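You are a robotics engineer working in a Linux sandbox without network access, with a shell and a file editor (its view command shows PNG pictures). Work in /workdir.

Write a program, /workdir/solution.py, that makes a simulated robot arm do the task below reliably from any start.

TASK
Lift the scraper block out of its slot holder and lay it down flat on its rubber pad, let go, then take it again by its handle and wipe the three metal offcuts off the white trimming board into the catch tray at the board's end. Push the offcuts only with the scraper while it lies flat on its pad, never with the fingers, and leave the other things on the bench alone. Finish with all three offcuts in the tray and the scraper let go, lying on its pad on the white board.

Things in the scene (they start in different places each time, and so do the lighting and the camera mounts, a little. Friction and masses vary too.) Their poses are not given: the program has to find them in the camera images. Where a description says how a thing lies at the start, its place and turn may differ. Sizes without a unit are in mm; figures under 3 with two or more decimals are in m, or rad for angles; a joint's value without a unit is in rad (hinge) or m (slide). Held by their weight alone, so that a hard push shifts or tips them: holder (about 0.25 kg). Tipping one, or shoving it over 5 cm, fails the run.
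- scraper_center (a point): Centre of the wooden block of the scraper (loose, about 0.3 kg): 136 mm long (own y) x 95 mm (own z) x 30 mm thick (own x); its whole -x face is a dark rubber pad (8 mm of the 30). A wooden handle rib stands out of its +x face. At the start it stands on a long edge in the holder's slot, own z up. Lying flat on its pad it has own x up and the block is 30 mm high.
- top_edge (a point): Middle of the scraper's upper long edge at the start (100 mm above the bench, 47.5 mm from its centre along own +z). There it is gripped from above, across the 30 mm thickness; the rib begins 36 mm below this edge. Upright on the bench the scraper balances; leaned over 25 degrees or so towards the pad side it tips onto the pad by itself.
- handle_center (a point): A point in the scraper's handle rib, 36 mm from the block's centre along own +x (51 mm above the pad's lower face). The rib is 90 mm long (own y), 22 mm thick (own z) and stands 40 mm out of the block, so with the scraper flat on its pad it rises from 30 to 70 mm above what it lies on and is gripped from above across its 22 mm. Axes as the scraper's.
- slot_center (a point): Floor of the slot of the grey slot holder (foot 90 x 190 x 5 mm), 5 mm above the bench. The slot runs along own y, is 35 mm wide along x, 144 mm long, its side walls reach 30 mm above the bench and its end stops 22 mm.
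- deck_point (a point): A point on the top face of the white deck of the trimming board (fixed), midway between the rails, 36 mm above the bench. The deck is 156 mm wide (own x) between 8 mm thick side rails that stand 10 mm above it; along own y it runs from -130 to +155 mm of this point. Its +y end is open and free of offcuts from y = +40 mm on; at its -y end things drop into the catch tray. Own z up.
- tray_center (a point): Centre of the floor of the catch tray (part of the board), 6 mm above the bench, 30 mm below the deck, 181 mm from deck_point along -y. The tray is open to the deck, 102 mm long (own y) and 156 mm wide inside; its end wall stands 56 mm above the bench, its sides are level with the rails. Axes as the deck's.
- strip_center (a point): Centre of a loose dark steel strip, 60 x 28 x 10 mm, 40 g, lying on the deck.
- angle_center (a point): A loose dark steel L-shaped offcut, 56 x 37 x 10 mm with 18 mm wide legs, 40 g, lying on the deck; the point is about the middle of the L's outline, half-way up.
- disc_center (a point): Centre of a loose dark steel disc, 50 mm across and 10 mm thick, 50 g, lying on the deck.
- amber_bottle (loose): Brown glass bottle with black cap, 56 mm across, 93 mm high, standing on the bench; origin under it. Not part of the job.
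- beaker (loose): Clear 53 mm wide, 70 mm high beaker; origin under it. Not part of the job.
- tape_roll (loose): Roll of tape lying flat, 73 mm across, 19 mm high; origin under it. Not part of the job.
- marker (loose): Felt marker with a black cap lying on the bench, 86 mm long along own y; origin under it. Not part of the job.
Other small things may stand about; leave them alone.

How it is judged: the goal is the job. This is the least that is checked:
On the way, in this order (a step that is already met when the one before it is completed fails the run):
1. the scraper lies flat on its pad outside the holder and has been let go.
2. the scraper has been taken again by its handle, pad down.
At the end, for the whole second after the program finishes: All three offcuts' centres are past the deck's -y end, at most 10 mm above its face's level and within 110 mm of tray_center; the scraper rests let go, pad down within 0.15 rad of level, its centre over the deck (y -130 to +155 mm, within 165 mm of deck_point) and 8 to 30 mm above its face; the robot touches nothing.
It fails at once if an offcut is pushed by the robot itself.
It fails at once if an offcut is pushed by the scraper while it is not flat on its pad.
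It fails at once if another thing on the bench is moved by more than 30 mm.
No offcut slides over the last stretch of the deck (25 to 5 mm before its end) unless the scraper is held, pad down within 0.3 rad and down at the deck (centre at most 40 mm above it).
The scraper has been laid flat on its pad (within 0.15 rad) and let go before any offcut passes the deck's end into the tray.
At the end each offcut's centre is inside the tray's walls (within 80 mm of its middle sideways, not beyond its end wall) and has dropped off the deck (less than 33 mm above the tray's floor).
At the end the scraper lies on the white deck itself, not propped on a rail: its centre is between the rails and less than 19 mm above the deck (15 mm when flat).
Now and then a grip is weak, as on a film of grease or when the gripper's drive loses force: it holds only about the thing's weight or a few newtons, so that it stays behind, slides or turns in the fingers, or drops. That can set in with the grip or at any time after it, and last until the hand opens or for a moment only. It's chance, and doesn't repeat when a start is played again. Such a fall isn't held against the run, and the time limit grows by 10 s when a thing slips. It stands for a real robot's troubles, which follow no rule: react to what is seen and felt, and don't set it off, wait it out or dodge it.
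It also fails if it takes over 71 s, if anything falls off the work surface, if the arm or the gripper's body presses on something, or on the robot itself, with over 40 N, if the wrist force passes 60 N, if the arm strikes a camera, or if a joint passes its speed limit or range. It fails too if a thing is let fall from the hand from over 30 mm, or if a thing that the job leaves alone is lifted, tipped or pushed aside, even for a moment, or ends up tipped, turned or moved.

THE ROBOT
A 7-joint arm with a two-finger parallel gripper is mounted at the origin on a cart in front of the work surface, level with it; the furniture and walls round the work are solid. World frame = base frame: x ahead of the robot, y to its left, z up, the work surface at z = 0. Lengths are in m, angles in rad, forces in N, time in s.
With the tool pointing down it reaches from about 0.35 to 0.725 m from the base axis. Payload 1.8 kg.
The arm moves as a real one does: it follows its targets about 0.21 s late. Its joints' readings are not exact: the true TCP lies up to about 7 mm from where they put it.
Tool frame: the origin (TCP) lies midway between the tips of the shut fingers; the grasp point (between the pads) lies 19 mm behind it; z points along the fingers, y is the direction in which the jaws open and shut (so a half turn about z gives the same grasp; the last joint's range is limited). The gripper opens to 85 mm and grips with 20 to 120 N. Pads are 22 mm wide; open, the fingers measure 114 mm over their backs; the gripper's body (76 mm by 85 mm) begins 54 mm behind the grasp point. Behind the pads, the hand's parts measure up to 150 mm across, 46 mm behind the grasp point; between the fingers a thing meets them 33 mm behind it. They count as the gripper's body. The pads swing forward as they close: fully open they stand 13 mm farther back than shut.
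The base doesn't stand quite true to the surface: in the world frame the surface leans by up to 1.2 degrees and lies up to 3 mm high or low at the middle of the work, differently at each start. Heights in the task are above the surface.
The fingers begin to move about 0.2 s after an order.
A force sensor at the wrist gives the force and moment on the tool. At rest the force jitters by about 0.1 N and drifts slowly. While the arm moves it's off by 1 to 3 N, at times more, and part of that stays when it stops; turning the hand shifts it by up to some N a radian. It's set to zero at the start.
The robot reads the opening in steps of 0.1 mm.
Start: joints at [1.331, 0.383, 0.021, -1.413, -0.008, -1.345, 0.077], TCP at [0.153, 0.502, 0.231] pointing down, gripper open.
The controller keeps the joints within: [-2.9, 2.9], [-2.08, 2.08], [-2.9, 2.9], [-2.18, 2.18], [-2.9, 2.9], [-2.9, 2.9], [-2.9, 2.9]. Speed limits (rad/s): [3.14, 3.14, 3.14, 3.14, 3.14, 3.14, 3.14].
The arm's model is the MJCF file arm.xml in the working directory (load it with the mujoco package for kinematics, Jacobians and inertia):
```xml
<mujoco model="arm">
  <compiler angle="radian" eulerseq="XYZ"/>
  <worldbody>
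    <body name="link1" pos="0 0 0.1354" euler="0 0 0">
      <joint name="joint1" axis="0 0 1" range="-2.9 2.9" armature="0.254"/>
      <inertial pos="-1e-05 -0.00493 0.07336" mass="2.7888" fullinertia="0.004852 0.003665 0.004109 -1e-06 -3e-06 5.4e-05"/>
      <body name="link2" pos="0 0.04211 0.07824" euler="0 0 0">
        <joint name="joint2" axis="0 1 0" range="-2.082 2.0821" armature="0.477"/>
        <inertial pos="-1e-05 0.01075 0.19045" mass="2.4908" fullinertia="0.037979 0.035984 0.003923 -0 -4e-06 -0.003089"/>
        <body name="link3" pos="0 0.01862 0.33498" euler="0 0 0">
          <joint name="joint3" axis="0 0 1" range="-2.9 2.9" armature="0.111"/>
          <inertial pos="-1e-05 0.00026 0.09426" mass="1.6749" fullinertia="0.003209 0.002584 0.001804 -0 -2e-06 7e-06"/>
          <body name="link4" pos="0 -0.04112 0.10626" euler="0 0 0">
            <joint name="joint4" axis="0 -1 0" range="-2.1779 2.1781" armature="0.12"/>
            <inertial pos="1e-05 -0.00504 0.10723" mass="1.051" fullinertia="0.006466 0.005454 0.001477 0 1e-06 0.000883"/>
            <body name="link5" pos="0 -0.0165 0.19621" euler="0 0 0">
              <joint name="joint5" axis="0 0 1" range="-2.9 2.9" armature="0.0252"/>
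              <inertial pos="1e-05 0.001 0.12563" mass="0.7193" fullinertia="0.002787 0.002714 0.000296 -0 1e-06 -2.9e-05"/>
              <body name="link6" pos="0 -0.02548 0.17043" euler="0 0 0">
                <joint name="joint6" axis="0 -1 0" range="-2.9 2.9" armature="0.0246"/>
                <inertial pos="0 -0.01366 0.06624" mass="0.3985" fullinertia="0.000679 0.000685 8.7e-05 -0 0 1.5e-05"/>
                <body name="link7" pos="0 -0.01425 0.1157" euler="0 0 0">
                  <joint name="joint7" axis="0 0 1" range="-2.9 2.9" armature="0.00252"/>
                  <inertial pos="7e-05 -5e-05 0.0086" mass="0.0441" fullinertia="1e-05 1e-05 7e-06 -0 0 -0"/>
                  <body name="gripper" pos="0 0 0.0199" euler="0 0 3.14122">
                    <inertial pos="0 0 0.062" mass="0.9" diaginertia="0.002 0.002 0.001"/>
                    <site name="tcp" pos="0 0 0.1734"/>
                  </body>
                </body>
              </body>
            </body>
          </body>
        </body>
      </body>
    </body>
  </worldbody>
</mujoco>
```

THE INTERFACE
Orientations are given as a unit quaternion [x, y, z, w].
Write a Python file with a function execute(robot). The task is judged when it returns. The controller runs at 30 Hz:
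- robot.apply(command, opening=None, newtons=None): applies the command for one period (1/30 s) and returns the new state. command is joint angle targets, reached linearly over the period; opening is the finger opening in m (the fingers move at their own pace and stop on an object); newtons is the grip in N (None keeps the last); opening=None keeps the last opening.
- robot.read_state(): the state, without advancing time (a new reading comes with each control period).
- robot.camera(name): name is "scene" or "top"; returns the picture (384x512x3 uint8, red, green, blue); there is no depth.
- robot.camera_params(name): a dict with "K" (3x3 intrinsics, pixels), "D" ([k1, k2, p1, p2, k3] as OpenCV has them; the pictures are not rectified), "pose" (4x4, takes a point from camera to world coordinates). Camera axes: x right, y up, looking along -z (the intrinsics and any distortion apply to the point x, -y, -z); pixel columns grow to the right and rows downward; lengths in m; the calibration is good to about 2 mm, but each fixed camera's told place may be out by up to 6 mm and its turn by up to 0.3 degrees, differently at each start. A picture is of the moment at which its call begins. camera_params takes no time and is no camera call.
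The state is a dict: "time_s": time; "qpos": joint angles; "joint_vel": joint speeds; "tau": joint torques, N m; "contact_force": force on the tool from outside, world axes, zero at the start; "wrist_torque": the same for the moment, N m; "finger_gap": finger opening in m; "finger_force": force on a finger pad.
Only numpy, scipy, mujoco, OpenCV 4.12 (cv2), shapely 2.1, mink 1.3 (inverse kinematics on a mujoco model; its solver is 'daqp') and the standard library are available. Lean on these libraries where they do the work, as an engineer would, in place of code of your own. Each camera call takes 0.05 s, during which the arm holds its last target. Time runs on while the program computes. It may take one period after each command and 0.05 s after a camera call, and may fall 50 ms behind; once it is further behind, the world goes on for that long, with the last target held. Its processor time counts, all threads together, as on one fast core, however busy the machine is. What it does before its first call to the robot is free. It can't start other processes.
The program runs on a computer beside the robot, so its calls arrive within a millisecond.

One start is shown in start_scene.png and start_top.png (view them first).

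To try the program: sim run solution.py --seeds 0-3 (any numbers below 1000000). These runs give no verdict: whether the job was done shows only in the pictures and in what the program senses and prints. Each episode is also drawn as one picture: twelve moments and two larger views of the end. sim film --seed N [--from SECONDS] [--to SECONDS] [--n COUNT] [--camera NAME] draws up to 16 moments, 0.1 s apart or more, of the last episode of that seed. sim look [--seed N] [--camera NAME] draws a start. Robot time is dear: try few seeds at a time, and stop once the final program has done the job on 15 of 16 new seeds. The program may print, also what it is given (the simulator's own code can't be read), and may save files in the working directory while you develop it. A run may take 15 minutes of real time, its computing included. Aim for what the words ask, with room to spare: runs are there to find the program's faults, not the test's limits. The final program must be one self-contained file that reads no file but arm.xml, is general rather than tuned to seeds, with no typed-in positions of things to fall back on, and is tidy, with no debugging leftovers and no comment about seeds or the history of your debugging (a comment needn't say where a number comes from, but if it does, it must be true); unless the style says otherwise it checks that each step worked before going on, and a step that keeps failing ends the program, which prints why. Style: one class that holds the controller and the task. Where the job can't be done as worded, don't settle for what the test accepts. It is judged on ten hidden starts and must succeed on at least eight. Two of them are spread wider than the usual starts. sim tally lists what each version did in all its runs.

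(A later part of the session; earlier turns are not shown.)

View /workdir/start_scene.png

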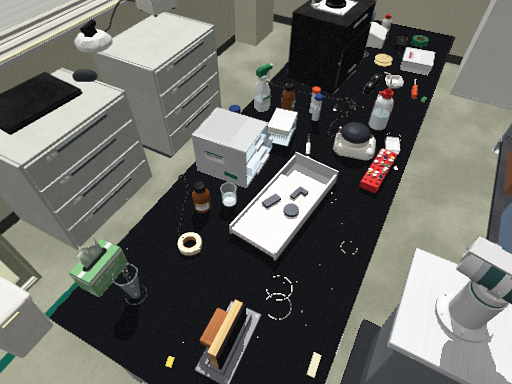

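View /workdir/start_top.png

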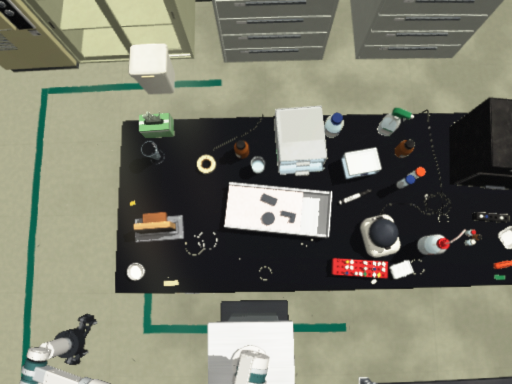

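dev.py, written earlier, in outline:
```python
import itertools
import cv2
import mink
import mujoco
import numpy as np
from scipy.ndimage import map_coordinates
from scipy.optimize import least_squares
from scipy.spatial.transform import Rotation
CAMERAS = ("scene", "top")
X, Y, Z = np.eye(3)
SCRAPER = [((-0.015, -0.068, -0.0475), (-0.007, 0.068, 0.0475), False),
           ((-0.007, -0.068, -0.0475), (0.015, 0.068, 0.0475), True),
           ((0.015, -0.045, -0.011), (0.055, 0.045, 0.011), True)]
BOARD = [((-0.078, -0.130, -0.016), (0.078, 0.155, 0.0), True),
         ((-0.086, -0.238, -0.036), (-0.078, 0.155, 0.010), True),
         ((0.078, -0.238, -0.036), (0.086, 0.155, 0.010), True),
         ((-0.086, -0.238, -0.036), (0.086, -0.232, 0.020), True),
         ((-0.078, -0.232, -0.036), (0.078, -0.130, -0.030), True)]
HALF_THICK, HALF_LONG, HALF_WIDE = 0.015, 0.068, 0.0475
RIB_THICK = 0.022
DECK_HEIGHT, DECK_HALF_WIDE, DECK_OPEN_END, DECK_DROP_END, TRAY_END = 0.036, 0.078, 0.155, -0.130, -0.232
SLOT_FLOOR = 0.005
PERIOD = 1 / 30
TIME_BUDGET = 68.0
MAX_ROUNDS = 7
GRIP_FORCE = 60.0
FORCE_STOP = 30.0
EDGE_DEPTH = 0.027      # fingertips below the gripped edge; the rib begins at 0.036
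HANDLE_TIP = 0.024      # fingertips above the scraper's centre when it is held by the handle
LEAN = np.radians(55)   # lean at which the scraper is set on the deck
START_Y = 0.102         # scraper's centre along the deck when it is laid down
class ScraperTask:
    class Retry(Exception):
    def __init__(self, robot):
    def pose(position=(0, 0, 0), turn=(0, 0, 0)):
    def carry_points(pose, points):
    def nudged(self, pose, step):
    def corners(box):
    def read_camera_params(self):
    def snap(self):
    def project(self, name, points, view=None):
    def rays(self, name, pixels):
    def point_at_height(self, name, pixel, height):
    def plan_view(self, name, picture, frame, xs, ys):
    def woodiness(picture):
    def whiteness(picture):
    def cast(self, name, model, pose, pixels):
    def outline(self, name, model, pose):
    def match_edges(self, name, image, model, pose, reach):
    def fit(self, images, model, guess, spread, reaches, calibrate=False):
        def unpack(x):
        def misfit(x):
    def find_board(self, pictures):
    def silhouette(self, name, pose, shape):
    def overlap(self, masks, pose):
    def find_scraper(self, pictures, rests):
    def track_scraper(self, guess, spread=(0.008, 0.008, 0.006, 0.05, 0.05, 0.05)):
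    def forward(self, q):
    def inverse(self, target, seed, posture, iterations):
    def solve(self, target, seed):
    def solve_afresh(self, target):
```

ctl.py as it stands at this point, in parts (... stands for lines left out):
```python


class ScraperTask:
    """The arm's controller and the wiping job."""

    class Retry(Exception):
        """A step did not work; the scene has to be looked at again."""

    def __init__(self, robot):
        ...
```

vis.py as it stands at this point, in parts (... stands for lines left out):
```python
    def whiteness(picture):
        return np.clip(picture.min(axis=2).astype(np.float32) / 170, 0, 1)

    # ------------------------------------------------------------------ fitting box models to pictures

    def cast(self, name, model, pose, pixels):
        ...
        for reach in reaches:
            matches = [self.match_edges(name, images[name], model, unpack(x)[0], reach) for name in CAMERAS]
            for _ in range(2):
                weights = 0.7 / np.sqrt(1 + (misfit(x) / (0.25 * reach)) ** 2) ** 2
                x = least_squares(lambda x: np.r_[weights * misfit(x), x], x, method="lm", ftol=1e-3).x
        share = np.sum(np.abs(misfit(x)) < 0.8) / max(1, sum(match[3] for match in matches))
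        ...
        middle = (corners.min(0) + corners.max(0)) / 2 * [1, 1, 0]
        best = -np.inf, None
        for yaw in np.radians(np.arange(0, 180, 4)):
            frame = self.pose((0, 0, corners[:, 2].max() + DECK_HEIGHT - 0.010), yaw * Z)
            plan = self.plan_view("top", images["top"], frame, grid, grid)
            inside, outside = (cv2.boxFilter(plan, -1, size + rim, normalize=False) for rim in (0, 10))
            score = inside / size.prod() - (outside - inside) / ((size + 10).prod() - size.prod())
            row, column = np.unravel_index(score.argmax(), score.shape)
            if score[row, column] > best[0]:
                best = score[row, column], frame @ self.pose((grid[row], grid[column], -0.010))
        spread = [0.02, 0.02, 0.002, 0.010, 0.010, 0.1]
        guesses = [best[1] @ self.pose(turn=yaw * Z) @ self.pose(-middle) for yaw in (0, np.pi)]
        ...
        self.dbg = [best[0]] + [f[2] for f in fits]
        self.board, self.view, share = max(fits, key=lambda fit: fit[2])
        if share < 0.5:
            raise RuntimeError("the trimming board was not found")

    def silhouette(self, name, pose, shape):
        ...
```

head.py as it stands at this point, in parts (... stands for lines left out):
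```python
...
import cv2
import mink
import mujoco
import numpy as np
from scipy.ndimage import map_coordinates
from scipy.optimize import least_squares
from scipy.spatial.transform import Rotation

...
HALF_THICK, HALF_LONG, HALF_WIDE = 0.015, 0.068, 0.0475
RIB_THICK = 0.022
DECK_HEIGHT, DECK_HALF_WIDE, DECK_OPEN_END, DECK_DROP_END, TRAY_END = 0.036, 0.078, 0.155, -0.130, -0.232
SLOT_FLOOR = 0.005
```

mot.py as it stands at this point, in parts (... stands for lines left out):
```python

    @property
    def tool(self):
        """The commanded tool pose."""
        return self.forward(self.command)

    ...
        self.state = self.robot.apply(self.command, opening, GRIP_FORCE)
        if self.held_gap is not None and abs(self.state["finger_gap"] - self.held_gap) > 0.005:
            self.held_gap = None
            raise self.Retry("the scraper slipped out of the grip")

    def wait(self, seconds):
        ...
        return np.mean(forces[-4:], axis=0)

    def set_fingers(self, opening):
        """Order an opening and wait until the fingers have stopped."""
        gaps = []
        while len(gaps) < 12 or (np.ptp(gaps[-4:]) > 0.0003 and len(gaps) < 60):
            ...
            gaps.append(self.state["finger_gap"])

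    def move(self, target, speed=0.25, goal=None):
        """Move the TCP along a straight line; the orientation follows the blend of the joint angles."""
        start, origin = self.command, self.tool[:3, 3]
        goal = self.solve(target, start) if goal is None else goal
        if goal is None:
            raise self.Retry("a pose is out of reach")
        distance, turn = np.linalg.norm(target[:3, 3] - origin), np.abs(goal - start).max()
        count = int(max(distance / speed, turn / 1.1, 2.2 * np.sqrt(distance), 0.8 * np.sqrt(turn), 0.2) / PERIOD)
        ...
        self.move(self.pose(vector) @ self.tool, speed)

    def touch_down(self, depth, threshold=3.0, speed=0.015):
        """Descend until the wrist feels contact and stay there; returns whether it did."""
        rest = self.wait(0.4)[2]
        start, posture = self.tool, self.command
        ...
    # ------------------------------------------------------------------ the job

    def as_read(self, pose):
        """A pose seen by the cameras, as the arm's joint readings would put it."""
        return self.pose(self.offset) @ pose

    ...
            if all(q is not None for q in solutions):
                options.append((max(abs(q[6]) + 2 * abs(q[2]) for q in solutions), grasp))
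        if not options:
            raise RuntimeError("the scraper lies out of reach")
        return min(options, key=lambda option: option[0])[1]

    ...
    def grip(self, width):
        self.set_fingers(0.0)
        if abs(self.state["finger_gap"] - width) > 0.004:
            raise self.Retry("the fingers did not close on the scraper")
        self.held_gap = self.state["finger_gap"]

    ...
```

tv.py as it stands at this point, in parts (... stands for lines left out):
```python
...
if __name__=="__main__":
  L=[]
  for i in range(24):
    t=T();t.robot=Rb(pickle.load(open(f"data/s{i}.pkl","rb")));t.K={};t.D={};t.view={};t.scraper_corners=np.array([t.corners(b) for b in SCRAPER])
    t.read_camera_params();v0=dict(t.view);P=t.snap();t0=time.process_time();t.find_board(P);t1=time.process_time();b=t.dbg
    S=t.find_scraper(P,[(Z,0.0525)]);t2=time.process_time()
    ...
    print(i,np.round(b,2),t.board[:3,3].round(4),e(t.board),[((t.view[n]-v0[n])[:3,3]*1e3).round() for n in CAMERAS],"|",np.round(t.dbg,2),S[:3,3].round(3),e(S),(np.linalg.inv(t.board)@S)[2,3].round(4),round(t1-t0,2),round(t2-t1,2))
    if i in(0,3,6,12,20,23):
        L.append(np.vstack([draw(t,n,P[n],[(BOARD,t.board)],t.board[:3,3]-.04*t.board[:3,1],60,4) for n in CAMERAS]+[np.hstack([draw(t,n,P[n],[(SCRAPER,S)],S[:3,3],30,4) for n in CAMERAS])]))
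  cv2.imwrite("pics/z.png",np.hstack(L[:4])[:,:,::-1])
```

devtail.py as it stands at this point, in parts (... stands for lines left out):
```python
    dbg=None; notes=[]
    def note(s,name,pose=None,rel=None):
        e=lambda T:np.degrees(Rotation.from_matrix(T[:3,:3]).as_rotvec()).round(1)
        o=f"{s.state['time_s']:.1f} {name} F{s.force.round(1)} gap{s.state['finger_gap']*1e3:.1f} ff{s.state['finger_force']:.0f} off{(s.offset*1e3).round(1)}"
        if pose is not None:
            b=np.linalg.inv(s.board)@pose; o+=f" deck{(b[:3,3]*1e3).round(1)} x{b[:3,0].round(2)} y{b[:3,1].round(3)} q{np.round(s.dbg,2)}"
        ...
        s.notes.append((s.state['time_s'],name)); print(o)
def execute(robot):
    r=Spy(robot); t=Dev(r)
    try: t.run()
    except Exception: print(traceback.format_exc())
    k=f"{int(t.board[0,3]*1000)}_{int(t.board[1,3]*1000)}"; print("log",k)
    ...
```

```bash
cd /workdir; cat > ctl.py <<'E'
# Ways the scraper can lie: its own direction that points up, and its centre's height above the bench.
IN_SLOT = [(Z, SLOT_FLOOR + HALF_WIDE)]
ANY_REST = [(up, height + support) for support in (0.0, DECK_HEIGHT)
            for up, height in ((X, HALF_THICK), (Z, HALF_WIDE), (Y, HALF_LONG), (0.74 * Z - 0.67 * X, 0.045))]

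PERIOD = 1 / 30
MAX_ROUNDS = 8
LAST_WIPE_START = 48.0  # s; a repeated wipe begun later than this would overrun the time limit
GRIP_FORCE = 60.0
WEAK_GRIP = 15.0
FORCE_STOP = 32.0
JAM_FORCE = 20.0
WIPE_PRESS = 3.0
WIPE_SPEED = 0.04
EDGE_DEPTH = 0.027      # fingertips below the gripped edge; the rib begins at 0.036
HANDLE_TIP = 0.025      # open fingertips above the scraper's centre when they close on the handle
LEAN = np.radians(52)   # lean at which the scraper is set on the deck; the lower finger then lowers it further
FLAT = np.pi / 2
START_Y = 0.100         # scraper's centre along the deck before the wipe
OVERHANG = 0.022        # how far the wipe takes the scraper's front edge past the deck's end
LOW_CARRY, HIGH_CARRY = 0.070, 0.120  # scraper's underside above the bench: over the board, over a bottle


class ScraperTask:
    """The arm's controller and the wiping job."""

    class Retry(Exception):
        """A step did not work; the scene has to be looked at again."""

    class GiveUp(Exception):
        """The job cannot be finished."""

    def __init__(self, robot):
        self.robot = robot
        model = mujoco.MjModel.from_xml_path("arm.xml")
        self.arm = mink.Configuration(model)
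        self.tool_task = mink.FrameTask("tcp", "site", position_cost=100.0, orientation_cost=30.0, lm_damping=0.1)
        self.posture_task = mink.PostureTask(model, cost=[0, 0, 0.3, 0, 0.05, 0, 0])
        self.limits = [mink.ConfigurationLimit(model, min_distance_from_limits=0.08)]
        self.scraper_corners = np.array([self.corners(box) for box in SCRAPER])
        self.K, self.D, self.view = {}, {}, {}
        self.board = None           # pose of deck_point
        self.overview = None        # the last pictures taken with the arm out of the way
        self.dark_level = None      # per camera: grey level below which a spot on the board is an offcut
        self.offcuts = None         # spots on the deck covered by offcuts, in the deck's frame
        self.offset = np.zeros(3)   # a point as the joints read it, minus the same point as the cameras see it
        self.held_gap = None        # finger gap while the scraper is held
        self.wiped = False
        self.state = robot.read_state()
        self.home = self.command = np.array(self.state["qpos"])
        self.read_camera_params()
E
python - <<'E'
s=open("vis.py").read()
s=s.replace('raise RuntimeError("the trimming','raise self.GiveUp("the trimming')
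s=s.replace("np.sqrt(1 + (misfit(x) / (0.25 * reach)) ** 2) ** 2","(1 + (misfit(x) / (0.25 * reach)) ** 2)")
s=s.replace("corners[:, 2].max() + DECK_HEIGHT - 0.010","DECK_HEIGHT + RAIL_HEIGHT").replace("grid[column], -0.010)","grid[column], -RAIL_HEIGHT)")
s=s.replace('''    # ------------------------------------------------------------------ fitting box''','''    def hidden_by_arm(self, name, shape):
        """Mask of the pixels that the arm and hand may cover."""
        tool = self.measured_tool
        links = list(self.arm.data.xpos[2:8]) + [self.carry_points(tool, -0.095 * Z)]
        rods = list(zip(links, links[1:], (0.07, 0.07, 0.06, 0.055, 0.05, 0.042)))
        for side in (Y, -Y):
            tip = (self.state["finger_gap"] / 2 + 0.007) * side
            finger = self.carry_points(tool, [tip - 0.008 * Z, tip - 0.04 * Z, 0.05 * side - 0.075 * Z, -0.095 * Z])
            rods += zip(finger, finger[1:], (0.015, 0.021, 0.021))
        mask = np.zeros(shape, np.uint8)
        for a, b, radius in rods:
            width = 2 * radius * self.K[name][0, 0] / np.linalg.norm((a + b) / 2 - self.view[name][:3, 3])
            cv2.line(mask, *np.int32(np.round(self.project(name, np.array([a, b])))), 1, round(width))
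        return mask > 0

    # ------------------------------------------------------------------ fitting box''')
s+='''
    def track_scraper(self, guess):
        """Refine an expected pose of the scraper with the arm nearby; None if it is not seen there."""
        images = {name: np.where(self.hidden_by_arm(name, picture.shape[:2]), np.nan, self.woodiness(picture))
                  for name, picture in self.snap().items()}
        best_pose, best_share = None, 0.0
        for slide, turn in itertools.product((0.0, -0.015), (0.0, 0.25, -0.25)):
            start = guess @ self.pose(slide * Z, turn * X)
            pose, _, share = self.fit(images, SCRAPER, start, [0.01, 0.01, 0.008, 0.06, 0.06, 0.06], (7, 5, 3, 2.5))
            if share > best_share:
                best_pose, best_share = pose, share
            if share > 0.65:
                break
        self.dbg = best_share
        return best_pose if best_share > 0.45 else None

    def find_offcuts(self, scraper):
        """Spots (x, y in the deck's frame) of the deck and the tray that dark metal covers in the overview."""
        xs = np.arange(0.004 - DECK_HALF_WIDE, DECK_HALF_WIDE - 0.003, 0.002)
        ys = np.arange(TRAY_END + 0.004, DECK_OPEN_END - 0.005, 0.002)
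        frame = self.board @ self.pose(0.006 * Z)
        hulls = self.carry_points(scraper, self.scraper_corners)
        greys, hidden = {}, {}
        for name, picture in self.overview.items():
            cover = np.zeros(picture.shape[:2], np.uint8)
            for hull in self.project(name, hulls):
                cv2.fillConvexPoly(cover, cv2.convexHull(np.int32(np.round(hull))), 1)
            hidden[name] = self.plan_view(name, cv2.dilate(cover, np.ones((3, 3))), frame, xs, ys) > 0
            greys[name] = self.plan_view(name, cv2.cvtColor(picture, cv2.COLOR_RGB2GRAY), frame, xs, ys)
        if self.dark_level is None:
            self.dark_level = {name: np.percentile(grey[:, ys > DECK_DROP_END], [5, 60]) @ [0.8, 0.2]
                               for name, grey in greys.items()}
        dark = ~hidden["top"] & (greys["top"] < self.dark_level["top"])
        dark &= hidden["scene"] | (ys < DECK_DROP_END) | (greys["scene"] < self.dark_level["scene"])
        rows, columns = np.nonzero(cv2.morphologyEx(dark.astype(np.uint8), cv2.MORPH_OPEN, np.ones((5, 5))))
        return np.column_stack([xs[rows], ys[columns]])

    def carry_height(self, scraper, destination):
        """Carry low, so that a slip does little harm, unless something stands beside the way."""
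        cell = 0.004
        grid = np.arange(-0.9, 0.9, cell)
        plan = self.plan_view("top", self.overview["top"].max(axis=2), self.pose(0.04 * Z), grid, grid)
        things = (plan > cv2.medianBlur(cv2.erode(plan, np.ones((9, 9))), 41) + 40.0).astype(np.uint8)
        rows, columns = np.nonzero(cv2.morphologyEx(things, cv2.MORPH_OPEN, np.ones((4, 4))))
        foot = self.corners(((-0.045, -0.095, -HALF_WIDE), (0.055, 0.095, HALF_WIDE)))
        known = [shapely.MultiPoint(self.carry_points(pose, points)[:, :2]).convex_hull.buffer(0.02)
                 for pose, points in ((scraper, foot), (self.board, np.vstack([self.corners(b) for b in BOARD])))]
        way = shapely.LineString([scraper[:2, 3], destination[:2, 3]]).buffer(0.11) - shapely.union_all(known)
        return HIGH_CARRY if shapely.contains_xy(way, grid[rows], grid[columns]).sum() > 3 else LOW_CARRY
'''
open("vis.py","w").write(s)
s=open("head.py").read()
s=s.replace("import numpy as np\n","import numpy as np\nimport shapely\n").replace("SLOT_FLOOR = 0.005","RAIL_HEIGHT, SLOT_FLOOR = 0.010, 0.005")
open("head.py","w").write(s)
E
cat > mot.py <<'E'

    # ------------------------------------------------------------------ arm

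    def forward(self, q):
        self.arm.update(q)
        return self.arm.get_transform_frame_to_world("tcp", "site").as_matrix()

    def inverse(self, target, seed, posture, iterations):
        self.arm.update(seed)
        self.tool_task.set_target(mink.SE3.from_matrix(target))
        self.posture_task.set_target(posture)
        for _ in range(iterations):
            step = mink.solve_ik(self.arm, [self.tool_task, self.posture_task], 1.0, "daqp", 1e-3, limits=self.limits)
            self.arm.integrate_inplace(step / max(1, np.abs(step).max() / 0.3), 1.0)
            if np.abs(step).max() < 1e-4:
                break
        return self.arm.q

    def solve(self, target, seed=None):
        """Joint angles for a tool pose, or None if it is out of reach.

        Without a seed, the search starts from the elbow-up posture that faces the target.
        """
        if seed is None:
            seed = self.home * [0, 1, 0, 1, 0, 1, 0]
            seed[0] = np.arctan2(target[1, 3], target[0, 3])
            turn = self.forward(seed)[:3, :3].T @ target[:3, :3]
            seed[6] = np.clip(np.arctan2(turn[1, 0] - turn[0, 1], turn[0, 0] + turn[1, 1]), -2.7, 2.7)
        q = self.inverse(target, seed, np.zeros(7), 60)
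        error = np.linalg.inv(target) @ self.forward(q)
        return q if np.linalg.norm(error[:3, 3]) < 0.002 and np.trace(error[:3, :3]) > 2.999 else None

    @property
    def tool(self):
        """The commanded tool pose."""
        return self.forward(self.command)

    @property
    def measured_tool(self):
        return self.forward(self.state["qpos"])

    @property
    def wrench(self):
        return np.r_[self.state["contact_force"], self.state["wrist_torque"]]

    def step(self, q=None, opening=None):
        """One control period, watching the grip and the wrist force."""
        before = np.linalg.norm(self.wrench[:3])
        self.command = self.command if q is None else q
        self.state = self.robot.apply(self.command, opening, GRIP_FORCE)
        if self.held_gap is not None and abs(self.state["finger_gap"] - self.held_gap) > 0.005:
            self.held_gap = None
            raise self.Retry("the scraper slipped out of the grip")
        if q is not None and np.linalg.norm(self.wrench[:3]) > FORCE_STOP >= before:
            self.command = np.array(self.state["qpos"])
            raise self.Retry("the hand ran into something")

    def servo(self, target):
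        """One control period towards a tool pose close to the present one."""
        self.step(self.inverse(target, self.command, self.command, 3))

    def settle(self):
        """Hold until the arm has caught up and stands still; returns the wrench at rest."""
        positions, wrenches = [], []
        while len(positions) < 10 or (np.ptp(positions[-5:], axis=0).max() > 0.0006 and len(positions) < 30):
            self.step()
            positions.append(self.measured_tool[:3, 3])
            wrenches.append(self.wrench)
        return np.mean(wrenches[-4:], axis=0)

    def set_fingers(self, opening):
        """Order an opening and wait until the fingers have stopped."""
        gaps = []
        while len(gaps) < 12 or (np.ptp(gaps[-4:]) > 0.0003 and len(gaps) < 60):
            self.step(opening=opening)
            gaps.append(self.state["finger_gap"])

    def move(self, target, speed=0.25, turn_speed=1.1, afresh=False):
        """Move the TCP along a straight line; the orientation follows the blend of the joint angles."""
        start, origin = self.command, self.tool[:3, 3]
        goal = self.solve(target, None if afresh else start)
        if goal is None:
            raise self.Retry("a pose is out of reach")
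        distance, turn = np.linalg.norm(target[:3, 3] - origin), np.abs(goal - start).max()
        duration = max(distance / speed, turn / turn_speed, 2.5 * np.sqrt(distance), np.sqrt(turn), 0.2)
        for t in np.linspace(0, 1, int(duration / PERIOD) + 1)[1:]:
            s = t ** 3 * (10 - 15 * t + 6 * t ** 2)
            blend = start + s * (goal - start)
            pose = self.pose(origin + s * (target[:3, 3] - origin), self.forward(blend)[:3, :3])
            self.step(self.inverse(pose, blend, blend, 4))

    def shift(self, vector, speed=0.25):
        self.move(self.pose(vector) @ self.tool, speed)

    def touch_down(self, depth, speed=0.015):
        """Descend until the wrist feels contact and stay there; returns whether it did."""
        rest = self.settle()
        start, felt = self.tool, 0
        for travel in np.arange(0, depth, speed * PERIOD):
            self.servo(self.pose(-travel * Z) @ start)
            change = self.wrench - rest
            felt = felt + 1 if change[2] > 2.5 or np.linalg.norm(change[3:]) > 0.35 else 0
            if felt == 2 or change[2] > 5:
                start[2, 3] = self.measured_tool[2, 3]
                self.servo(start)
                return True
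        return False

    # ------------------------------------------------------------------ steps of the job

    def as_read(self, pose):
        """A pose seen by the cameras, as the arm's joint readings would put it."""
        return self.pose(self.offset) @ pose

    def on_deck(self, y, lean=FLAT, height=0.0):
        """Scraper's pose across the deck, leaning towards the tray, such that it falls flat with its centre at y."""
        pivot = self.pose((0, y + HALF_WIDE, height), lean * X) @ self.pose(turn=np.pi / 2 * Z)
        return self.board @ pivot @ self.pose((HALF_THICK, 0, HALF_WIDE))

    def choose_grasp(self, scraper, tip, approach, jaws, destinations):
        """The tool's pose in the scraper's frame and the destination that leave the joints most room."""
        options = []
        for sign, destination in itertools.product((1, -1), destinations):
            grasp = self.pose(tip, np.column_stack([np.cross(sign * jaws, approach), sign * jaws, approach]))
            solutions = [self.solve(self.as_read(pose) @ grasp) for pose in (scraper, destination)]
            if all(q is not None for q in solutions):
                cost = max(abs(q[6]) + 2 * abs(q[2]) for q in solutions) + 0.1 * np.ptp(solutions, axis=0)[6]
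                options.append((cost, grasp, destination))
        if not options:
            raise self.GiveUp("the scraper lies out of reach")
        return min(options, key=lambda option: option[0])[1:]

    def probe(self, target, gap):
        """Lower the fingertips onto the face `gap` below the target's TCP, to learn the true height."""
        self.move(self.pose((0.014 - gap) * Z) @ self.as_read(target))
        if not self.touch_down(0.03):
            raise self.Retry("the fingers found no scraper below them")
        self.offset[2] = self.tool[2, 3] - (target[2, 3] - gap)

    def grip(self, width):
        """Close on the scraper, then let the arm rest where the grip has drawn it."""
        self.set_fingers(0.0)
        if abs(self.state["finger_gap"] - width) > 0.004:
            raise self.Retry("the fingers did not close on the scraper")
        if self.state["finger_force"] < WEAK_GRIP:
            raise self.Retry("the grip is weak")
        self.held_gap = self.state["finger_gap"]
        self.servo(self.pose(self.measured_tool[:3, 3], self.tool[:3, :3]))
        self.note("gripped")

    def let_go(self):
        """Open, and draw the fingers back without raising an edge that rests on the lower one."""
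        self.held_gap = None
        self.set_fingers(0.055)
        approach = self.tool[:3, 2]
        sideways = np.hypot(*approach[:2])
        self.shift(-0.045 * approach - 0.013 * sideways * Z, 0.04 if sideways > 0.3 else 0.15)

    def take_by_edge(self, scraper, grasp):
        upright = scraper[2, 2] > 0.98
        self.step(opening=0.0 if upright else 0.06)
        self.move(self.as_read(scraper @ self.pose(0.08 * Z) @ grasp), 0.35, afresh=True)
        if upright:
            self.probe(scraper @ grasp, -EDGE_DEPTH)
            self.shift(0.006 * Z)
            self.set_fingers(0.07)
        self.move(self.as_read(scraper @ grasp))
        self.settle()
        self.grip(2 * HALF_THICK)

    def take_by_handle(self, scraper, grasp):
        """Grip the rib; returns the wrench of the empty hand."""
        self.step(opening=0.055)
        self.move(self.as_read(scraper @ self.pose(0.06 * X) @ grasp), 0.35, 0.9, afresh=True)
        if scraper[2, 0] > 0.98:
            self.probe(scraper @ grasp, HANDLE_TIP - HALF_THICK)
        self.move(self.as_read(scraper @ grasp))
        rest = self.settle()
        self.grip(RIB_THICK)
        return rest

    def lowest_point(self, scraper):
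        return self.carry_points(scraper, self.scraper_corners)[..., 2].min()

    def carry(self, scraper, grasp, destination):
        """Lift the held scraper clear and bring it over the destination, in the destination's orientation."""
        height = max(self.carry_height(scraper, destination), self.lowest_point(scraper) + 0.03)
        self.note(f"carry {height}")
        self.shift((height - self.lowest_point(scraper)) * Z, 0.15)
        self.settle()
        above = self.pose((height - self.lowest_point(destination)) * Z) @ destination
        self.move(self.as_read(above) @ grasp, 0.25, afresh=True)

    def set_down(self, grasp, destination):
        """Line the held scraper up between the rails by sight, set it on the deck and let go."""
        hover = self.pose(0.032 * Z) @ destination
        self.move(self.as_read(hover) @ grasp, turn_speed=0.6)
        for _ in range(4):
            self.settle()
            seen = self.track_scraper(hover)
            self.note("hover", seen)
            if seen is None:
                raise self.Retry("the scraper is not where the hand should hold it")
            error = np.linalg.inv(hover) @ seen
            twist = np.linalg.norm(cv2.Rodrigues(error[:3, :3])[0])
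            lined_up = np.linalg.norm(error[:3, 3]) < 0.003 and twist < 0.04
            if twist < 0.04:
                seen[:3, :3] = hover[:3, :3]
            hover = self.pose((0.010 if lined_up else 0.018) * Z) @ destination
            self.move(self.as_read(hover) @ np.linalg.inv(self.as_read(seen)) @ self.tool)
            if lined_up:
                break
        if not self.touch_down(0.03, 0.012):
            raise self.Retry("the scraper did not meet the deck")
        self.note("down")
        self.let_go()

    def lay_down(self, scraper):
        """Bring the scraper to lie on its pad behind the offcuts; returns its pose if it is seen there."""
        y = np.clip(self.offcuts[:, 1].max(initial=0) + HALF_WIDE + 0.012, START_Y, START_Y + 0.025)
        flat, half_turn = self.on_deck(y), self.pose(turn=np.pi * X)
        if scraper[2, 0] > 0.7:
            grasp, destination = self.choose_grasp(scraper, HANDLE_TIP * X, -X, Z, [flat, flat @ half_turn])
            self.take_by_handle(scraper, grasp)
            self.carry(scraper, grasp, destination)
        elif abs(scraper[2, 2]) > 0.45:
            scraper = scraper if scraper[2, 2] > 0 else scraper @ half_turn
            grasp, destination = self.choose_grasp(scraper, (HALF_WIDE - EDGE_DEPTH) * Z, -Z, X, [self.on_deck(y, LEAN)])
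            self.take_by_edge(scraper, grasp)
            self.carry(scraper, grasp, self.on_deck(y, 0.0) @ self.pose(0.03 * -X))
        else:
            raise self.GiveUp("the scraper lies so that neither its handle nor a long edge can be gripped")
        self.set_down(grasp, destination)
        self.shift(0.05 * Z)
        self.settle()
        return self.track_scraper(flat)

    def slide(self, origin, y, rest):
        """Slide the held scraper along the deck, pressing lightly, until the TCP is `y` along it from `origin`.

        Returns False if it jams on the way.
        """
        axes = self.board[:3, :3]
        place = (self.tool[:3, 3] - origin[:3, 3]) @ axes
        direction, speed = np.sign(y - place[1]), 0.0
        while True:
            actual = (self.measured_tool[:3, 3] - origin[:3, 3]) @ axes
            force = (self.wrench - rest)[:3] @ axes
            if self.state["finger_force"] < WEAK_GRIP:
                raise self.Retry("the grip went weak")
            if direction * (y - actual[1]) < 0.2 * speed:
                return True
            if -direction * force[1] > JAM_FORCE or direction * (place[1] - actual[1]) > 0.045:
                return False
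            speed = min(speed + 0.1 * PERIOD, WIPE_SPEED)
            rise = np.clip(0.001 * (force[2] - WIPE_PRESS), -0.004, 0.01)
            place += PERIOD * np.array([np.clip(-1.5 * actual[0], -0.015, 0.015), direction * speed, rise])
            place[[0, 2]] = np.clip(place[[0, 2]], -0.015, 0.015)
            self.servo(self.pose(origin[:3, 3] + axes @ place, origin[:3, :3]))

    def wipe(self, scraper):
        """Take the scraper by its handle, push the offcuts into the tray and leave it on the deck."""
        if scraper[:3, 2] @ self.board[:3, 1] > 0:
            scraper = scraper @ self.pose(turn=np.pi * X)
        x, y, _ = self.carry_points(np.linalg.inv(self.board), scraper[:3, 3])
        end = DECK_DROP_END + HALF_WIDE - OVERHANG
        square = self.pose(x * self.board[:3, 0]) @ self.on_deck(y)
        grasp, _ = self.choose_grasp(square, HANDLE_TIP * X, -X, Z, [self.on_deck(end)])
        rest = self.take_by_handle(square, grasp)
        origin = self.pose(self.board[:3, :3] @ [-x, -y, 0]) @ self.tool
        for side in (0.0, 0.005, -0.005):
            line = self.pose(side * self.board[:3, 0]) @ origin
            if self.slide(line, end, rest):
                break
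            self.note("jam")
            self.slide(line, (self.measured_tool - line)[:3, 3] @ self.board[:3, 1] + 0.02, rest)
        else:
            raise self.Retry("the offcuts jam")
        self.wiped = True
        self.settle()
        self.note("wiped")
        self.slide(origin, end + OVERHANG + 0.015, rest)
        self.settle()
        self.servo(self.pose(self.measured_tool[:3, 3], self.tool[:3, :3]))
        self.settle()
        self.let_go()

    def release_safely(self):
        """After a failed step: put down what is still held and free the fingers."""
        for _ in range(3):
            try:
                if self.held_gap is not None and not self.touch_down(0.15, 0.025):
                    raise self.GiveUp("there is nothing to put the scraper down on")
                return self.let_go()
            except self.Retry as reason:
                print(f"While letting go: {reason}.")

    def look(self, rests):
        """With the arm out of the way, find the scraper and the offcuts; returns the scraper's pose."""
        if self.board is not None:
            home = self.forward(self.home)
            self.shift(max(0.0, home[2, 3] - 0.04 - self.tool[2, 3]) * Z)
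            self.move(home, 0.4, afresh=True)
        for _ in range(3):
            self.overview = self.snap()
            if self.board is None:
                self.find_board(self.overview)
            scraper = self.find_scraper(self.overview, rests)
            if scraper is not None:
                spots = self.find_offcuts(scraper)
                self.offcuts = spots[spots[:, 1] > DECK_DROP_END + 0.004]
                self.in_tray = len(spots) - len(self.offcuts)
                self.note(f"look deck {len(self.offcuts)} rear {self.offcuts[:, 1].max(initial=-1):.3f} tray {self.in_tray}", scraper)
                return scraper
            rests = ANY_REST
            self.settle()
        raise self.GiveUp("the scraper was not found")

    def lies_on_deck(self, scraper):
        """Whether the scraper lies flat on its pad, across the deck and between the rails."""
        local = np.linalg.inv(self.board) @ scraper
        x, y, z = local[:3, 3]
        return (local[2, 0] > np.cos(0.065) and abs(local[1, 1]) < 0.2 and abs(x) < 0.014
                and DECK_DROP_END < y < DECK_OPEN_END - 0.015 and z < HALF_THICK + 0.005)

    def run(self):
        """Look, do the step that the scene calls for, and repeat until the job is seen to be done."""
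        scraper = self.look(IN_SLOT)
        if not len(self.offcuts):
            raise self.GiveUp("no offcuts were found on the deck")
        for _ in range(MAX_ROUNDS):
            try:
                scraper = self.look(ANY_REST) if scraper is None else scraper
                placed = self.lies_on_deck(scraper)
                if placed and self.wiped and not len(self.offcuts):
                    return
                if self.wiped and self.state["time_s"] > LAST_WIPE_START + 10 * (not len(self.offcuts)):
                    raise self.GiveUp("no time is left for another try")
                y = self.carry_points(np.linalg.inv(self.board), scraper[:3, 3])[1]
                if placed and np.all(self.offcuts[:, 1] < y):
                    self.wipe(scraper)
                    scraper = None
                else:
                    scraper = self.lay_down(scraper)
                    self.note("laid", scraper)
                    if scraper is not None and not self.lies_on_deck(scraper):
                        scraper = None
            except self.Retry as reason:
                print(f"Trying again: {reason}.")
                self.release_safely()
                scraper = None
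        raise self.GiveUp("a step keeps failing")


def execute(robot):
    try:
        ScraperTask(robot).run()
        print("Done: the deck is clear and the scraper lies on it.")
    except ScraperTask.GiveUp as reason:
        print(f"Stopped: {reason}.")
E
sed -i 's/s.force.round/s.wrench[:3].round/; s/try: t.run()/try: t.run(); print("DONE")/' devtail.py
cat > mk.sh <<'E'
cat head.py ctl.py vis.py mot.py devtail.py > dev.py
E
sh mk.sh
cat > tv.py <<'E'
from dev import *
class Rb:
    def __init__(s,d): s.d=d
    def camera(s,n): return s.d[n]
    def camera_params(s,n): return s.d[n+"_p"]
    def read_state(s): return s.d["s"]
def draw(t,name,im,items,c,r=45,k=4):
    p=np.int32(t.project(name,c))-r
    o=cv2.warpAffine(im,np.float32([[k,0,-p[0]*k],[0,k,-p[1]*k]]),(2*r*k,2*r*k))
    for m,pose in items:
        for px in t.outline(name,m,pose)[1]: cv2.circle(o,np.int32(np.round((px-p)*k)),1,(0,0,255),-1)
    return o
if __name__=="__main__":
  for i in range(24):
    t=Dev(Rb(pickle.load(open(f"data/s{i}.pkl","rb"))));S=t.look(IN_SLOT)
    g,d=t.choose_grasp(S,0.02*Z,-Z,X,[t.on_deck(.1,LEAN)]);t0=time.process_time()
    print("   ",i,t.carry_height(S,d),round(time.process_time()-t0,2),t.solve(S@g).round(1),t.solve(d@g).round(1),t.dark_level.values(), np.abs(t.find_scraper(t.overview,ANY_REST)-S)[:3,3].max().round(3))
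  D=pickle.load(open("data/r614_-17.pkl","rb"));P=D["pics"];L=[]
  rb=Rb({n+"_p":D["params"][n] for n in CAMERAS});rb.d["s"]=D["log"][0][1];t=Dev(rb);t.board=D["board"];t.view=D["view"]
  for k,g in ((3,t.on_deck(.1,.96,.018)),(5,t.on_deck(.1,.96)),(7,t.on_deck(.1)),(8,t.on_deck(.1)),(9,t.on_deck(-.09))):
    rb.d["scene"],rb.d["top"]=P[2*k][2],P[2*k+1][2];t.state=[s for _,s in D["log"] if s["time_s"]<=P[2*k][0]][-1]
    S=t.track_scraper(g);t.note("t",S);S=g if S is None else S;ims=t.snap()
    col=[]
    for n in CAMERAS:
        col+=[draw(t,n,(ims[n]*(1-.4*t.hidden_by_arm(n,(384,512))[...,None])).astype(np.uint8),[(SCRAPER,S)],S[:3,3],36,5),draw(t,n,cv2.cvtColor(np.uint8(t.woodiness(ims[n])*255),cv2.COLOR_GRAY2RGB),[(SCRAPER,S)],S[:3,3],36,5)]
    L.append(np.vstack(col))
  cv2.imwrite("pics/z.png",np.hstack(L)[:,:,::-1])
E
python tv.py | sed 's/F\[.*off\[0. 0. 0.\]//; s/np.float64//g' | cut -c1-200
```

View /workdir/pics/z.png

```text
0.2 look deck 825 rear 0.010 tray 370  deck[217.6 241.8  19.7] x[ 0.8  -0.6  -0.01] y[ 0.596  0.803 -0.003] q[0.74 0.65 0.48 0.35 0.79 0.79 0.72]
    0 0.07 0.02 [ 0.4  0.8  0.  -1.2  0.  -1.2 -0.8] [-0.3  0.7  0.  -1.5  0.7 -1.5  2.2] dict_values([(139.60000000000002), (145.8)]) 0.002
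0.2 look deck 884 rear 0.024 tray 0  deck[-216.2  287.4   19.6] x[ 0.97 -0.25  0.01] y[0.251 0.968 0.006] q[0.9  0.64 0.62 0.35 0.92 0.91 0.9 ]
    1 0.07 0.02 [ 0.6  0.7 -0.  -1.4 -0.  -1.1  2.8] [-0.2  0.8  0.  -1.4  1.  -1.1 -0.5] dict_values([(130.20000000000002), (134.8)]) 0.003
0.2 look deck 873 rear 0.014 tray 0  deck[-23.5 295.2  18.9] x[ 0.99 -0.11  0.  ] y[0.111 0.994 0.005] q[0.77 0.69 0.51 0.67 0.58 0.46]
    2 0.07 0.02 [ 0.4  0.7  0.  -1.2  0.  -1.1  2.4] [-0.3  0.7  0.  -1.6  1.  -1.2 -0.7] dict_values([(124.20000000000002), (131.20000000000002)]) 0.004
0.2 look deck 872 rear 0.012 tray 0  deck[ 84.6 353.   20.5] x[ 0.75 -0.66  0.01] y[0.661 0.751 0.002] q[0.81 0.67 0.55 0.26 0.79 0.76 0.83]
    3 0.07 0.02 [ 0.5  0.7 -0.  -1.3 -0.  -1.1 -0.4] [-0.4  0.8  0.  -1.5  0.8 -1.4  2.4] dict_values([(125.8), (135.4)]) 0.004
0.2 look deck 806 rear 0.018 tray 186  deck[-24.2 372.1  11.5] x[ 1.   -0.01  0.01] y[ 0.014  1.    -0.001] q[0.84 0.58 0.56 0.76 0.76 0.75]
    4 0.07 0.02 [ 0.5  0.7  0.  -1.3  0.  -1.1  2.2] [-0.4  0.8  0.  -1.5  0.9 -1.3 -0.7] dict_values([(118.2), (145.16000000000005)]) 0.003
0.2 look deck 862 rear 0.018 tray 0  deck[-57.4 307.6  17.2] x[0.8  0.61 0.  ] y[-0.606  0.795  0.003] q[0.74 0.74 0.57 0.28 0.83 0.82 0.15]
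    5 0.07 0.02 [ 0.5  0.7 -0.  -1.3 -0.  -1.1  1.7] [-0.3  0.7  0.  -1.6  1.  -1.2 -0.6] dict_values([(135.8), (147.4)]) 0.002
0.2 look deck 883 rear 0.016 tray 0  deck[-132.7  482.2   17.5] x[0.87 0.49 0.  ] y[-0.49   0.872  0.005] q[0.9  0.69 0.68 0.77 0.78 0.83]
    6 0.07 0.02 [ 0.8  0.7 -0.  -1.5 -0.  -1.   2. ] [-0.4  0.7  0.  -1.5  0.9 -1.3 -0.7] dict_values([(126.4), (146.6)]) 0.008
0.2 look deck 868 rear 0.020 tray 0  deck[-154.4  327.5   16.9] x[ 0.99 -0.1   0.01] y[0.104 0.995 0.002] q[0.77 0.72 0.52 0.85 0.85 0.43]
    7 0.07 0.02 [ 0.7  0.7 -0.  -1.4 -0.  -1.1  2.6] [-0.2  0.7  0.  -1.5  1.  -1.2 -0.6] dict_values([(130.0), (142.8)]) 0.001
0.2 look deck 848 rear 0.016 tray 0  deck[ 84.8 285.8  18.4] x[0.98 0.2  0.  ] y[-0.205  0.979 -0.004] q[0.84 0.63 0.56 0.34 0.83 0.83 0.8 ]
    8 0.07 0.02 [ 0.5  0.7 -0.  -1.3 -0.  -1.1  1.7] [-0.2  0.8  0.  -1.4  0.8 -1.5 -0.7] dict_values([(122.80000000000001), (146.0)]) 0.005
0.2 look deck 783 rear 0.018 tray 160  deck[ 36.3 279.4  10.3] x[ 0.88 -0.47  0.01] y[ 0.475  0.88  -0.006] q[0.79 0.57 0.55 0.7  0.72 0.6 ]
    9 0.07 0.02 [ 0.5  0.7 -0.  -1.4 -0.  -1.   2.3] [-0.3  0.9  0.  -1.3  0.8 -1.5 -0.7] dict_values([(115.60000000000001), (133.2)]) 0.005
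0.2 look deck 874 rear 0.026 tray 0  deck[-85.  402.7  20.7] x[0.81 0.59 0.  ] y[-0.588  0.809  0.002] q[0.74 0.69 0.56 0.31 0.78 0.76 0.12]
    10 0.07 0.02 [ 0.7  0.8  0.  -1.2  0.  -1.2  1.9] [-0.3  0.6  0.  -1.8  1.  -1.1 -0.7] dict_values([(133.8), (145.60000000000002)]) 0.006
0.2 look deck 846 rear 0.018 tray 0  deck[-45.6 348.9  15.8] x[0.73 0.68 0.01] y[-0.68   0.733  0.002] q[0.8  0.63 0.58 0.75 0.76 0.13]
    11 0.12 0.02 [ 0.7  0.8 -0.  -1.1 -0.  -1.2  1.8] [-0.2  0.6  0.  -1.8  1.1 -1.  -0.7] dict_values([(110.80000000000001), (143.60000000000002)]) 0.005
0.2 look deck 910 rear 0.014 tray 0  deck[ -9.3 289.3  17.2] x[ 0.94 -0.33  0.01] y[0.332 0.943 0.001] q[0.59 0.51 0.4  0.21 0.62 0.62 0.61]
    12 0.12 0.02 [ 0.4  0.8 -0.  -1.1 -0.  -1.2  2.6] [-0.3  0.7  0.  -1.6  1.  -1.1 -0.6] dict_values([(127.20000000000002), (131.0)]) 0.0
0.2 look deck 846 rear 0.024 tray 0  deck[ 12.6 343.1  19.9] x[0.83 0.56 0.  ] y[-0.564  0.826  0.003] q[0.79 0.67 0.56 0.18 0.86 0.85 0.17]
    13 0.07 0.02 [ 0.6  0.7 -0.  -1.3 -0.  -1.1  1.7] [-0.3  0.6  0.  -1.8  1.  -1.2 -0.8] dict_values([(119.80000000000001), (151.8)]) 0.004
0.2 look deck 869 rear 0.020 tray 216  deck[ 68.4 286.5  17. ] x[0.98 0.19 0.01] y[-0.192  0.981 -0.002] q[0.79 0.65 0.56 0.26 0.78 0.78 0.14]
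    14 0.12 0.02 [ 0.4  0.6 -0.  -1.5 -0.  -1.   1.6] [-0.3  0.8  0.  -1.3  0.7 -1.6 -0.8] dict_values([(138.8), (128.0)]) 0.004
0.2 look deck 870 rear 0.024 tray 9  deck[-39.1 330.7  20.4] x[0.79 0.61 0.  ] y[-0.608  0.794  0.002] q[0.72 0.69 0.53 0.73 0.73 0.07]
    15 0.07 0.02 [ 0.5  0.7  0.  -1.3  0.  -1.1  1.8] [-0.3  0.6  0.  -1.8  1.1 -1.1 -0.7] dict_values([(123.4), (162.8)]) 0.004
0.2 look deck 786 rear 0.018 tray 51  deck[-69.  268.9  13.4] x[0.78 0.62 0.02] y[-0.624  0.781 -0.001] q[0.76 0.7  0.6  0.55 0.61 0.17]
    16 0.07 0.02 [ 0.4  0.6  0.  -1.6  0.  -1.   1.4] [-0.3  0.8  0.  -1.4  0.9 -1.3 -0.7] dict_values([(120.4), (138.8)]) 0.01
0.2 look deck 855 rear 0.008 tray 112  deck[-92.4 382.   21. ] x[ 0.96 -0.27  0.  ] y[0.265 0.964 0.002] q[0.78 0.61 0.58 0.19 0.75 0.76 0.69]
    17 0.07 0.02 [ 0.5  0.6 -0.  -1.6 -0.  -1.   2.4] [-0.5  0.8  0.  -1.3  0.8 -1.5 -0.7] dict_values([(118.4), (139.4)]) 0.006
0.2 look deck 822 rear 0.014 tray 0  deck[-175.6  208.3   15.7] x[ 0.95 -0.32  0.01] y[0.32  0.947 0.003] q[0.84 0.69 0.55 0.2  0.89 0.9  0.88]
    18 0.07 0.02 [ 0.5  0.6 -0.  -1.5 -0.  -1.   2.7] [-0.2  0.8  0.  -1.4  1.  -1.1 -0.5] dict_values([(137.20000000000002), (134.0)]) 0.001
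0.2 look deck 873 rear 0.020 tray 39  deck[-133.5  313.4   19.8] x[ 0.88 -0.47  0.01] y[0.473 0.881 0.009] q[0.87 0.62 0.59 0.15 0.89 0.88 0.88]
    19 0.12 0.02 [ 0.5  0.7 -0.  -1.3  0.  -1.1  2.8] [-0.4  0.8  0.  -1.4  1.  -1.2 -0.5] dict_values([(117.4), (138.76000000000005)]) 0.002
0.2 look deck 1018 rear 0.014 tray 165  deck[-31.5 282.6  20.3] x[ 0.96 -0.27  0.01] y[ 0.269  0.963 -0.002] q[0.84 0.6  0.58 0.38 0.9  0.9  0.9 ]
    20 0.07 0.02 [ 0.5  0.5 -0.  -1.7 -0.  -0.9  2.3] [-0.4  0.7  0.  -1.5  0.8 -1.4 -0.8] dict_values([(126.20000000000002), (137.0)]) 0.001
0.2 look deck 868 rear 0.022 tray 126  deck[ 44.2 277.2  16. ] x[0.99 0.11 0.  ] y[-0.106  0.994 -0.002] q[0.73 0.71 0.49 0.81 0.81 0.81]
    21 0.07 0.02 [ 0.5  0.9 -0.  -1.  -0.  -1.3  2.3] [-0.2  0.6  0.  -1.8  1.1 -1.  -0.7] dict_values([(130.4), (150.8)]) 0.001
0.2 look deck 830 rear 0.020 tray 0  deck[ 21.6 269.9  11.8] x[ 0.88 -0.48 -0.  ] y[ 0.483  0.876 -0.004] q[0.81 0.6  0.57 0.76 0.76 0.78]
    22 0.07 0.02 [ 0.5  0.7  0.  -1.3  0.  -1.1  2.5] [-0.2  0.8  0.  -1.4  0.9 -1.4 -0.7] dict_values([(144.20000000000002), (156.6)]) 0.003
0.2 look deck 934 rear 0.022 tray 0  deck[ 27.1 333.7  16.2] x[ 0.93 -0.37  0.01] y[0.37  0.929 0.004] q[0.77 0.76 0.52 0.3  0.86 0.8  0.82]
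    23 0.07 0.02 [ 0.5  0.8 -0.  -1.2 -0.  -1.1  2.8] [-0.3  0.6  0.  -1.9  1.1 -1.1 -0.8] dict_values([(126.00000000000001), (129.8)]) 0.002
11.9 t  deck[ -8.3 121.2  60.8] x[0.   0.56 0.83] y[-1.    -0.019  0.016] q0.98
14.9 t  deck[ -1.4 129.4  37. ] x[0.01 0.54 0.84] y[-1.    -0.008  0.019] q0.96
17.0 t  deck[ -2.8 123.7  18.4] x[0. 0. 1.] y[-1.    -0.001  0.002] q0.99
19.4 t  deck[ -1.7 118.1  14.8] x[ 0.01 -0.01  1.  ] y[-1.    -0.01   0.006] q1.0
25.0 t  deck[  2.1 -73.9   9.1] x[ 0.   -0.01  1.  ] y[-1.    -0.021  0.002] q1.0
```

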